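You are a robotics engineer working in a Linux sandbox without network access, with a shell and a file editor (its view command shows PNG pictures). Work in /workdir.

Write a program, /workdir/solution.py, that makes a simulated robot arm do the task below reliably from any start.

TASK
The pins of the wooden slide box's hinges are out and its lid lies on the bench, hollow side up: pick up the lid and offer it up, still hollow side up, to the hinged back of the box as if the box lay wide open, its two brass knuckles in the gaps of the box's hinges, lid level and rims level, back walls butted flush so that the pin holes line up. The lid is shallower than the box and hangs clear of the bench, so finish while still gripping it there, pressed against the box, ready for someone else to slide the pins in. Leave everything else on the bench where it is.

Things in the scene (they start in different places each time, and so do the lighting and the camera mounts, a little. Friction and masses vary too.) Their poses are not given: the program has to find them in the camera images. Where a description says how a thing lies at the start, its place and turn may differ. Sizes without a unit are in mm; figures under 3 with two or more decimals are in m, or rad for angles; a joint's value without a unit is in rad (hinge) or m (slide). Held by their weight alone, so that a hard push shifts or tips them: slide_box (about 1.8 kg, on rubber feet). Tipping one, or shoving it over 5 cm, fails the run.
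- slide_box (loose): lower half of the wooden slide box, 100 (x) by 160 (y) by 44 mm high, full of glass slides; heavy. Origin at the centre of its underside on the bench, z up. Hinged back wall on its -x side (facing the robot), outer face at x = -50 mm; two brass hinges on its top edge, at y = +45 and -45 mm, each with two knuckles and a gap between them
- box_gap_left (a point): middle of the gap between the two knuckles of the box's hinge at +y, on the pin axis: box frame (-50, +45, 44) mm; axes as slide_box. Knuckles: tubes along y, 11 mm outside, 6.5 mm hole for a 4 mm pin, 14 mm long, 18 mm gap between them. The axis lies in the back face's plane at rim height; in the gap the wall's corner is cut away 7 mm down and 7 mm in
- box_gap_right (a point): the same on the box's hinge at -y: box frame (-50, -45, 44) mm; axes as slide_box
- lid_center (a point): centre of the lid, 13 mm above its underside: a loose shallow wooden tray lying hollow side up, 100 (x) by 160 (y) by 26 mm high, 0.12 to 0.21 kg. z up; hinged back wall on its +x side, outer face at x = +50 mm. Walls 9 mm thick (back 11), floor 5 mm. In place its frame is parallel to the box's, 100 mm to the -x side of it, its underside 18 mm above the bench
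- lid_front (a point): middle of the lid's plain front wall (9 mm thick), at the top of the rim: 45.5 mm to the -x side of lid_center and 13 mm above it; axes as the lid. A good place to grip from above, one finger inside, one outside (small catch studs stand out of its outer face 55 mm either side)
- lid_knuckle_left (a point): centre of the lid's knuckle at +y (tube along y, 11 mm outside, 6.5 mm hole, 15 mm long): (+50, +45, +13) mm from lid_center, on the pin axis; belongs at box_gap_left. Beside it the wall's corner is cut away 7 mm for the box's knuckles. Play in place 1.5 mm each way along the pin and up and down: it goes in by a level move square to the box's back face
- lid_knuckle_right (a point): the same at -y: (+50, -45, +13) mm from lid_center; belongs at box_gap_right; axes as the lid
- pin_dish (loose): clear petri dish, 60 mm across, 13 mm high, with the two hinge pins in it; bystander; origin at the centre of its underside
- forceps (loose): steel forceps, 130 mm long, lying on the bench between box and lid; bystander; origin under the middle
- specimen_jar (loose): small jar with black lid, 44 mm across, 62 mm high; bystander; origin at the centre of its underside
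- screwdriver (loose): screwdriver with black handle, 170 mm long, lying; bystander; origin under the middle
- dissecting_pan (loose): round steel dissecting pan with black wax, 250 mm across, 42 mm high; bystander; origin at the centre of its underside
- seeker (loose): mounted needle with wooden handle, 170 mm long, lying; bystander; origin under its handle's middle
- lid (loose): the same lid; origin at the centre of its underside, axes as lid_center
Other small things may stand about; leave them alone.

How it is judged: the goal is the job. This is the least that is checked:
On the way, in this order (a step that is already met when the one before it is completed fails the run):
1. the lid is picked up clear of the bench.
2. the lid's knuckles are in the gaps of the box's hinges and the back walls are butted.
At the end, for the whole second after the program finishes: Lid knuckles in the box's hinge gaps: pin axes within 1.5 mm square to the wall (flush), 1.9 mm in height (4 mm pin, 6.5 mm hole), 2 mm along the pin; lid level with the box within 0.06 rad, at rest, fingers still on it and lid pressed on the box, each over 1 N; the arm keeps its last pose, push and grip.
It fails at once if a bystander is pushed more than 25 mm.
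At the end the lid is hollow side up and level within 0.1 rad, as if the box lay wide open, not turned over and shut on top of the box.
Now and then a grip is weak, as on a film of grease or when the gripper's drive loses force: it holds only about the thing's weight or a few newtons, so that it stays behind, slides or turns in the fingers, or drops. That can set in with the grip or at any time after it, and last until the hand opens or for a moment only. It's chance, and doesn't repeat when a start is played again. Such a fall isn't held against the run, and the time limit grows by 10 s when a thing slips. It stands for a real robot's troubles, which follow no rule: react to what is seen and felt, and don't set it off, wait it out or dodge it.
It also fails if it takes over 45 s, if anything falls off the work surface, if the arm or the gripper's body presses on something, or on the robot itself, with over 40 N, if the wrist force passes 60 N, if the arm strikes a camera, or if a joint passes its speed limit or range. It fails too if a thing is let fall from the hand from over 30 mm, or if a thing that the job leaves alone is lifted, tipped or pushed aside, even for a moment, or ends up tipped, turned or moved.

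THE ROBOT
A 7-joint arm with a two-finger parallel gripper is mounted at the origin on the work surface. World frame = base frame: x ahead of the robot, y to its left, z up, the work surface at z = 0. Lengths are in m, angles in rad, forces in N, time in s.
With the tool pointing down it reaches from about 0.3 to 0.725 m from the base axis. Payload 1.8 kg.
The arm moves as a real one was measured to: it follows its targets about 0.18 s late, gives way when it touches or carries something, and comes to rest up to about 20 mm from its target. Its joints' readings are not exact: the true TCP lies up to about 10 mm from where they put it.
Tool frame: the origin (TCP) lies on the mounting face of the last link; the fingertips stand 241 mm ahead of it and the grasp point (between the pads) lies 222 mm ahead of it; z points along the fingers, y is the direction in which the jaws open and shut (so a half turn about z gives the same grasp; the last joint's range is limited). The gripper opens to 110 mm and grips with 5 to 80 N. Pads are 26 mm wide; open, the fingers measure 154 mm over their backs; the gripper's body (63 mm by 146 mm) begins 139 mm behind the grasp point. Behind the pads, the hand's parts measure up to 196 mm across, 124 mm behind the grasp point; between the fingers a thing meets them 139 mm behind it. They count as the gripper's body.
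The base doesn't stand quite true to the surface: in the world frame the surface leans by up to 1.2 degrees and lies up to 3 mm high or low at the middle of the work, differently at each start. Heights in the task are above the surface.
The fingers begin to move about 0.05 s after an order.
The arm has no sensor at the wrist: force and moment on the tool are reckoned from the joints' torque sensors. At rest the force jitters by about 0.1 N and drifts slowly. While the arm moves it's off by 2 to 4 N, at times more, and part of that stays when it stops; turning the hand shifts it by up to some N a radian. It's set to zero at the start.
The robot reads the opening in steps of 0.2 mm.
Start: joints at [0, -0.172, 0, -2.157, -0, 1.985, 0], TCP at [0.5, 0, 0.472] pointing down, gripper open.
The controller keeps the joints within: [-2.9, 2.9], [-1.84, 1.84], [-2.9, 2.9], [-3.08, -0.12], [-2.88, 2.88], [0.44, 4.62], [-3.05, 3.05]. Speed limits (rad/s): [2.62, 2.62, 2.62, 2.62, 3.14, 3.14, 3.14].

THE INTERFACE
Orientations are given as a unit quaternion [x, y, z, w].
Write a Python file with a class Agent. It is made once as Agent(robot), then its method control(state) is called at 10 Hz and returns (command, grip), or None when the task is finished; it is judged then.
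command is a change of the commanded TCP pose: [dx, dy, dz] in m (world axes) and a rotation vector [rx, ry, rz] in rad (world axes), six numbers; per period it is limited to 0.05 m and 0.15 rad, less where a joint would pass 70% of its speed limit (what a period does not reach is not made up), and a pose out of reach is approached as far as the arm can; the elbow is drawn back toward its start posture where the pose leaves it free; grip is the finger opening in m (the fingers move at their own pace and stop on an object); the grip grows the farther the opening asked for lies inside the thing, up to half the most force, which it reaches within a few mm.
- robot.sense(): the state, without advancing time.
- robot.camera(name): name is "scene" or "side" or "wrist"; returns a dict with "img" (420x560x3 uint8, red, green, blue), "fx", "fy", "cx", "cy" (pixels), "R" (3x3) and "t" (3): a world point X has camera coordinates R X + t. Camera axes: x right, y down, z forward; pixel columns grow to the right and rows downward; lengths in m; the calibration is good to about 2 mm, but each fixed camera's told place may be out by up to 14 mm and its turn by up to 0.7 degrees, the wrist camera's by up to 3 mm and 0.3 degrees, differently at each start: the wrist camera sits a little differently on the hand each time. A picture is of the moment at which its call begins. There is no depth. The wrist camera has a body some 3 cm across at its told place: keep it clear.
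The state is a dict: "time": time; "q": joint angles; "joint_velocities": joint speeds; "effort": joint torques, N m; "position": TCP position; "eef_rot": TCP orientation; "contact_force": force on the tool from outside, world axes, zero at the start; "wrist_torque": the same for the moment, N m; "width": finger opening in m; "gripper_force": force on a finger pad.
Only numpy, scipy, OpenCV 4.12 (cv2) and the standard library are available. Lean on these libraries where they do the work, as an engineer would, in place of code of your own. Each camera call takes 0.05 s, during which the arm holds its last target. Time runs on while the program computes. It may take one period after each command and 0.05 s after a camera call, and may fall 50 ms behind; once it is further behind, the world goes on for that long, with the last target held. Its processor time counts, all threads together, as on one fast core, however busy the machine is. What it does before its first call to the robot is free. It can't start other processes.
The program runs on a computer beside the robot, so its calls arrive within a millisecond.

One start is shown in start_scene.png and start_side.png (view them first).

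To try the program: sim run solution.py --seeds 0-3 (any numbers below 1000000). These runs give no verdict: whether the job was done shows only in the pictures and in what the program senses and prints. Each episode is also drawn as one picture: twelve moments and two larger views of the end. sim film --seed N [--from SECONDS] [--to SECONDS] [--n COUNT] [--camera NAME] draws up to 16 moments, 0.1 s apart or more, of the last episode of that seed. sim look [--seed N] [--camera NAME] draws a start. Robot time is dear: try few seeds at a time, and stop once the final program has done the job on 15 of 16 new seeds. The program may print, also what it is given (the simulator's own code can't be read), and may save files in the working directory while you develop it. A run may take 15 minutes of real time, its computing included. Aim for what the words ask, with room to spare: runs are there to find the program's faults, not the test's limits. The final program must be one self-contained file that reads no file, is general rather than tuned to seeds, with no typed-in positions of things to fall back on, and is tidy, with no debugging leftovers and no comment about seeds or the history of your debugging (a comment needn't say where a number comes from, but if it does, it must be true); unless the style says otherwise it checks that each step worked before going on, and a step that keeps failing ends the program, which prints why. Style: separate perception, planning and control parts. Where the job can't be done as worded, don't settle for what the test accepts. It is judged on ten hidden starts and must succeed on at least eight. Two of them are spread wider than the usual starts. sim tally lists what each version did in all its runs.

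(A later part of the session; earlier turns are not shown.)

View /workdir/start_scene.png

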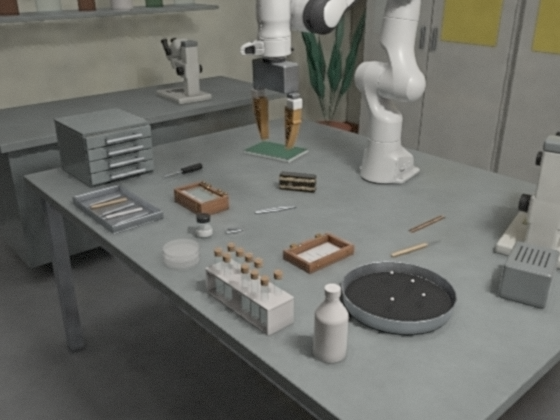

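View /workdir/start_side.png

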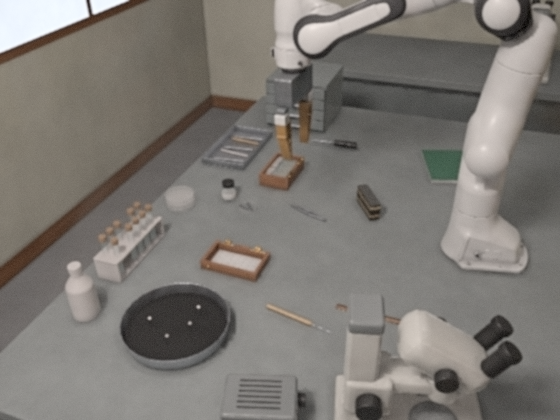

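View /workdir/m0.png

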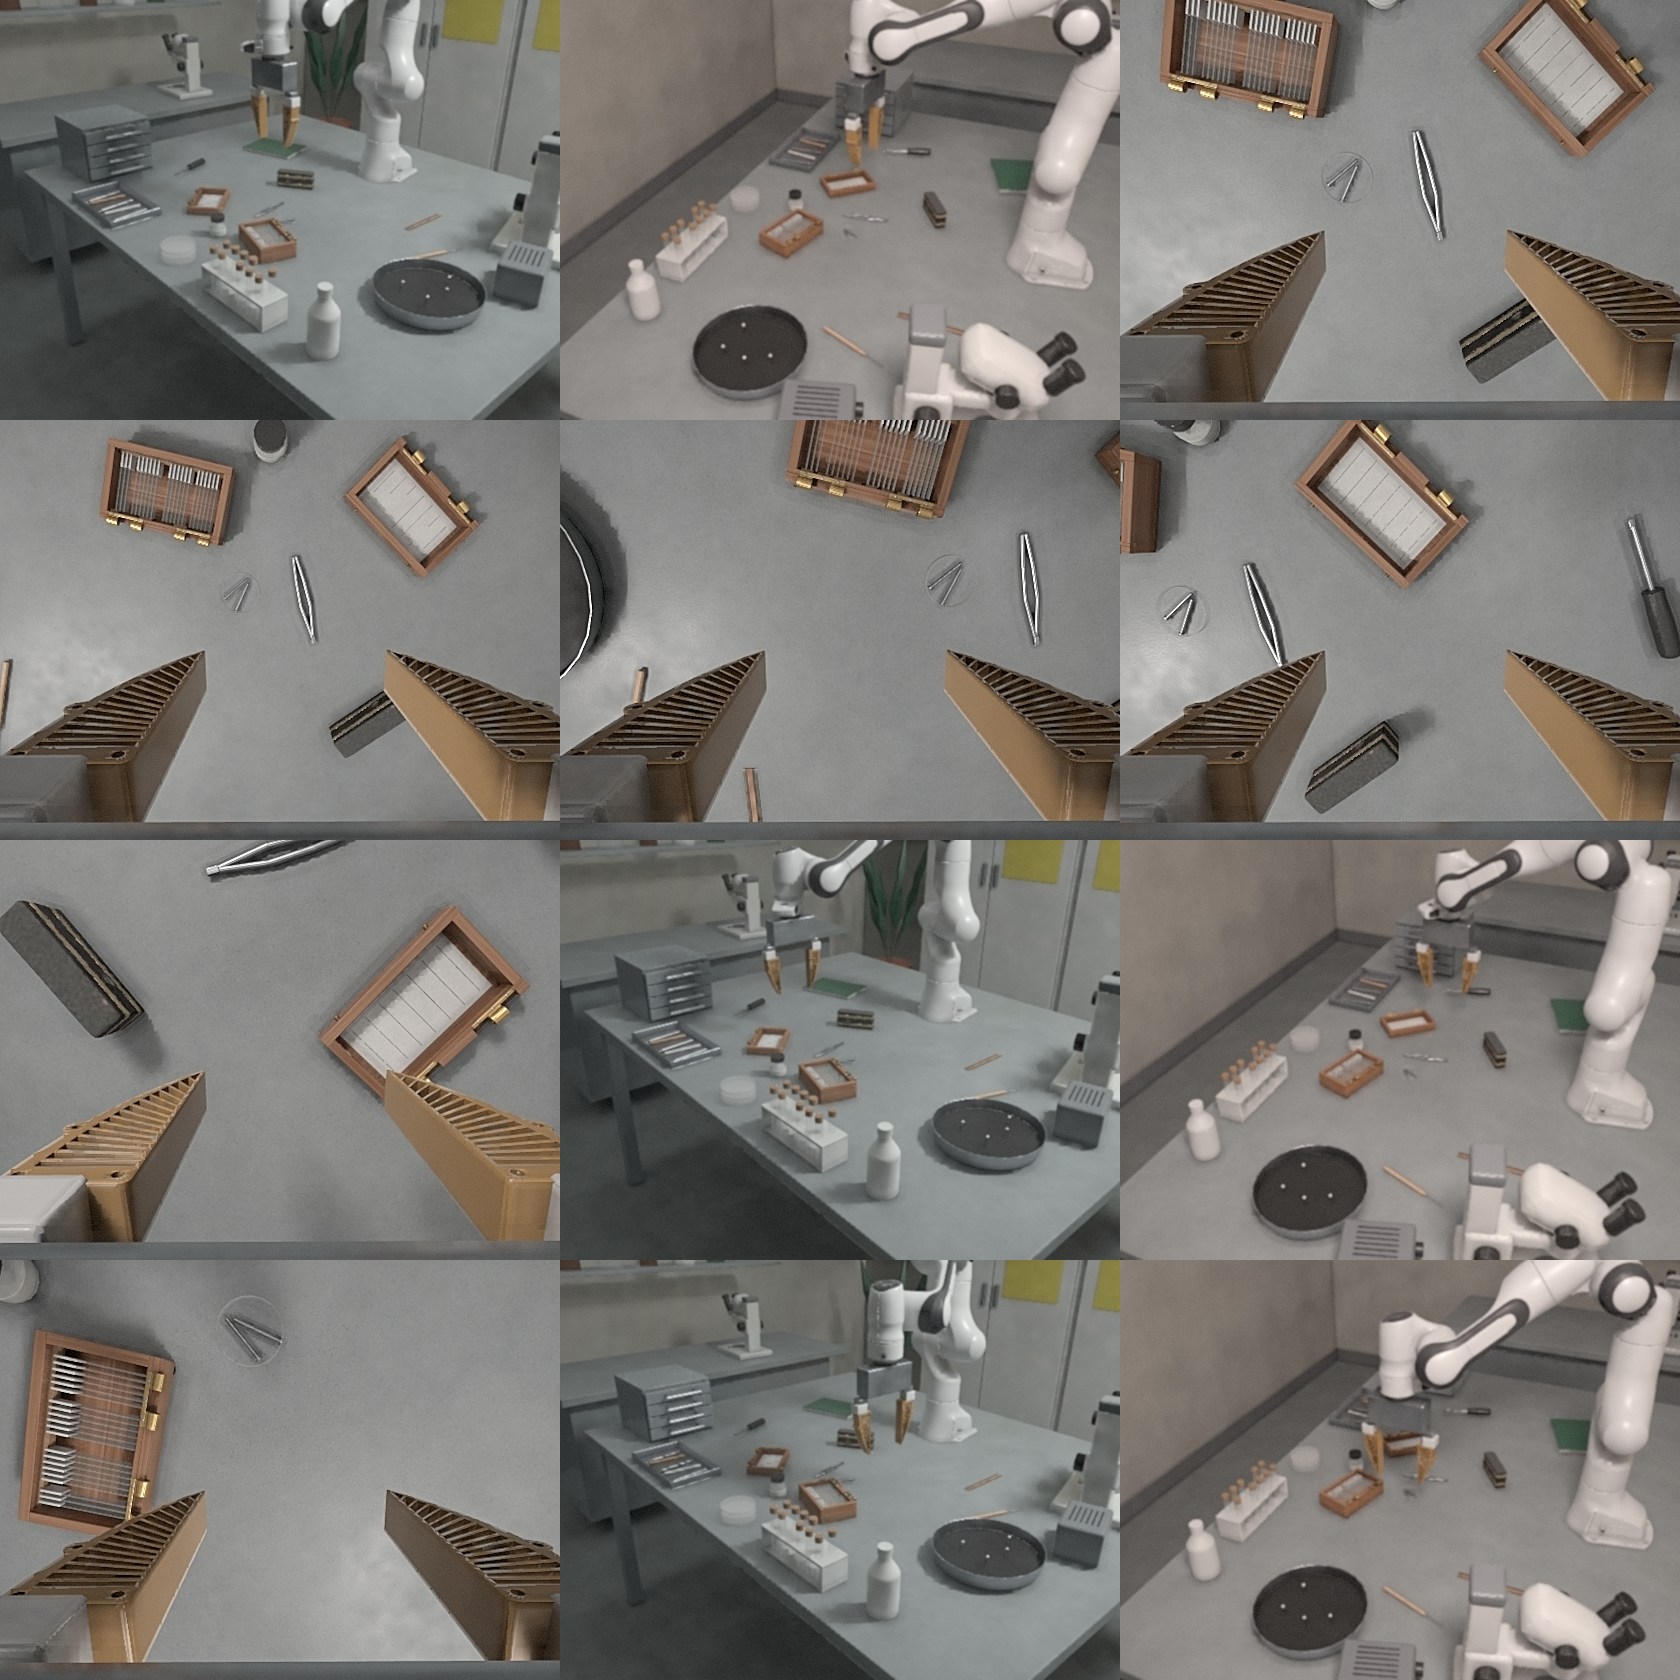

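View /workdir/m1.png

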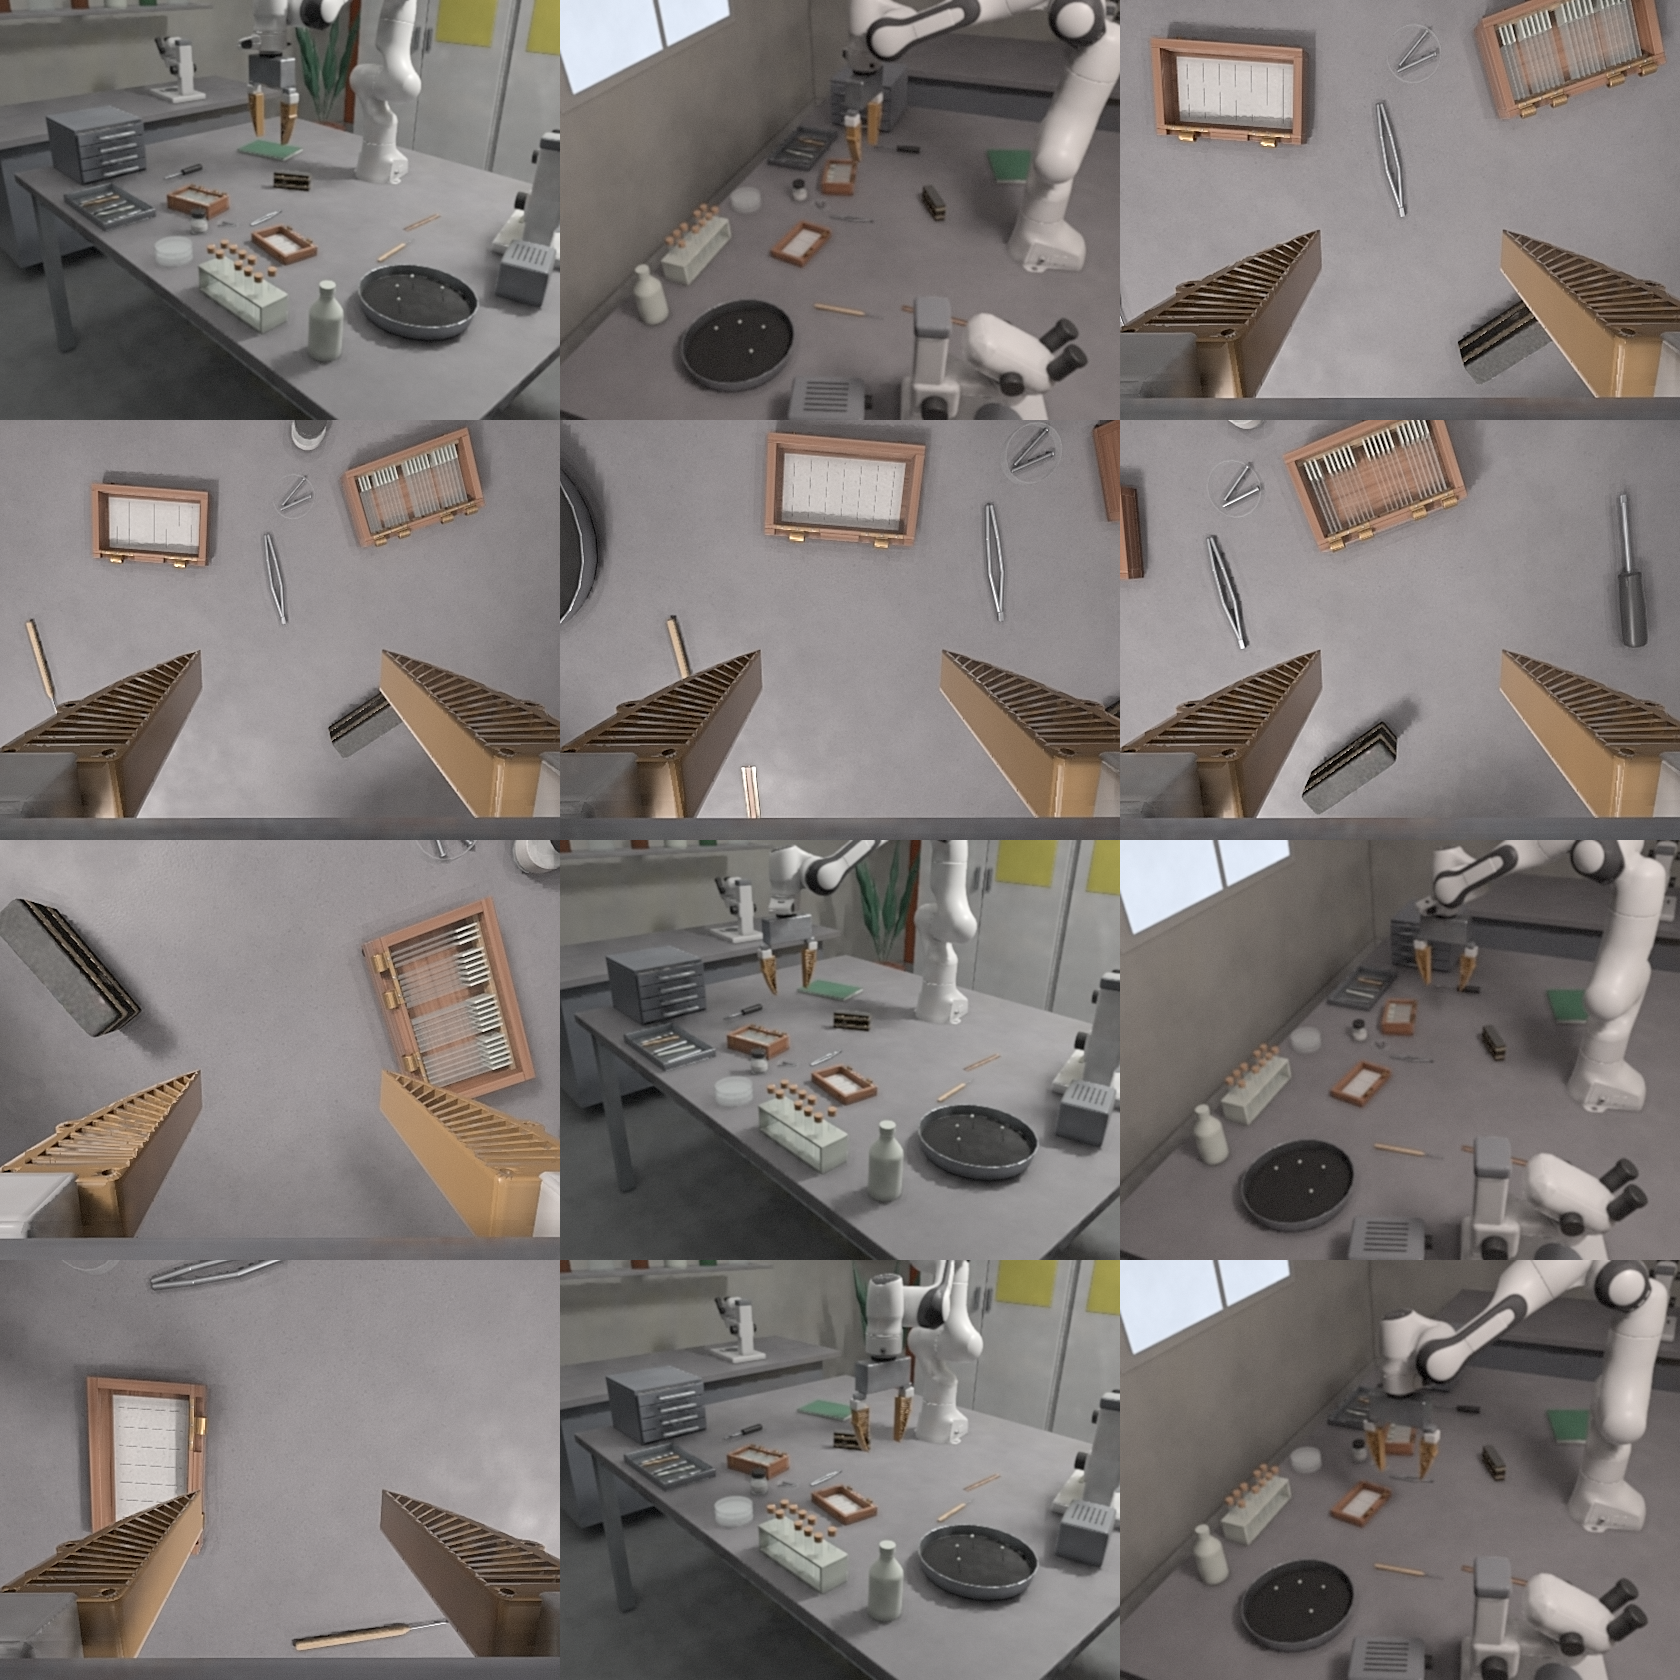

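```bash
cd /workdir; cat > a2.py <<'E'
import pickle,glob,cv2,numpy as np
L=[pickle.load(open(f,'rb'))[0] for f in sorted(glob.glob('d/probe*'))]
def z(k,i,x,y): return cv2.resize(L[k][i][2]['img'][y:y+220,x:x+220,::-1],None,fx=4,fy=4,interpolation=cv2.INTER_CUBIC)
cv2.imwrite('z.png',np.vstack([np.hstack([z(0,6,315,55),z(0,9,0,60)]),np.hstack([z(1,6,335,50),z(1,9,40,100)])]))
E
python3 a2.py; rm pics/look*; for s in $(seq 2 21); do sim look --seed $s --camera side; done >/dev/null; python3 -c "
import cv2,numpy as np,glob
F=sorted(glob.glob('pics/look*'),key=lambda f:int(f.split('_')[1][:-4]))
I=[cv2.resize(cv2.imread(f)[100:340,80:400],None,fx=1.25,fy=1.25) for f in F]
cv2.imwrite('m.png',np.vstack([np.hstack(I[i:i+4]) for i in range(0,20,4)]))
"
```

View /workdir/z.png

View /workdir/m.png

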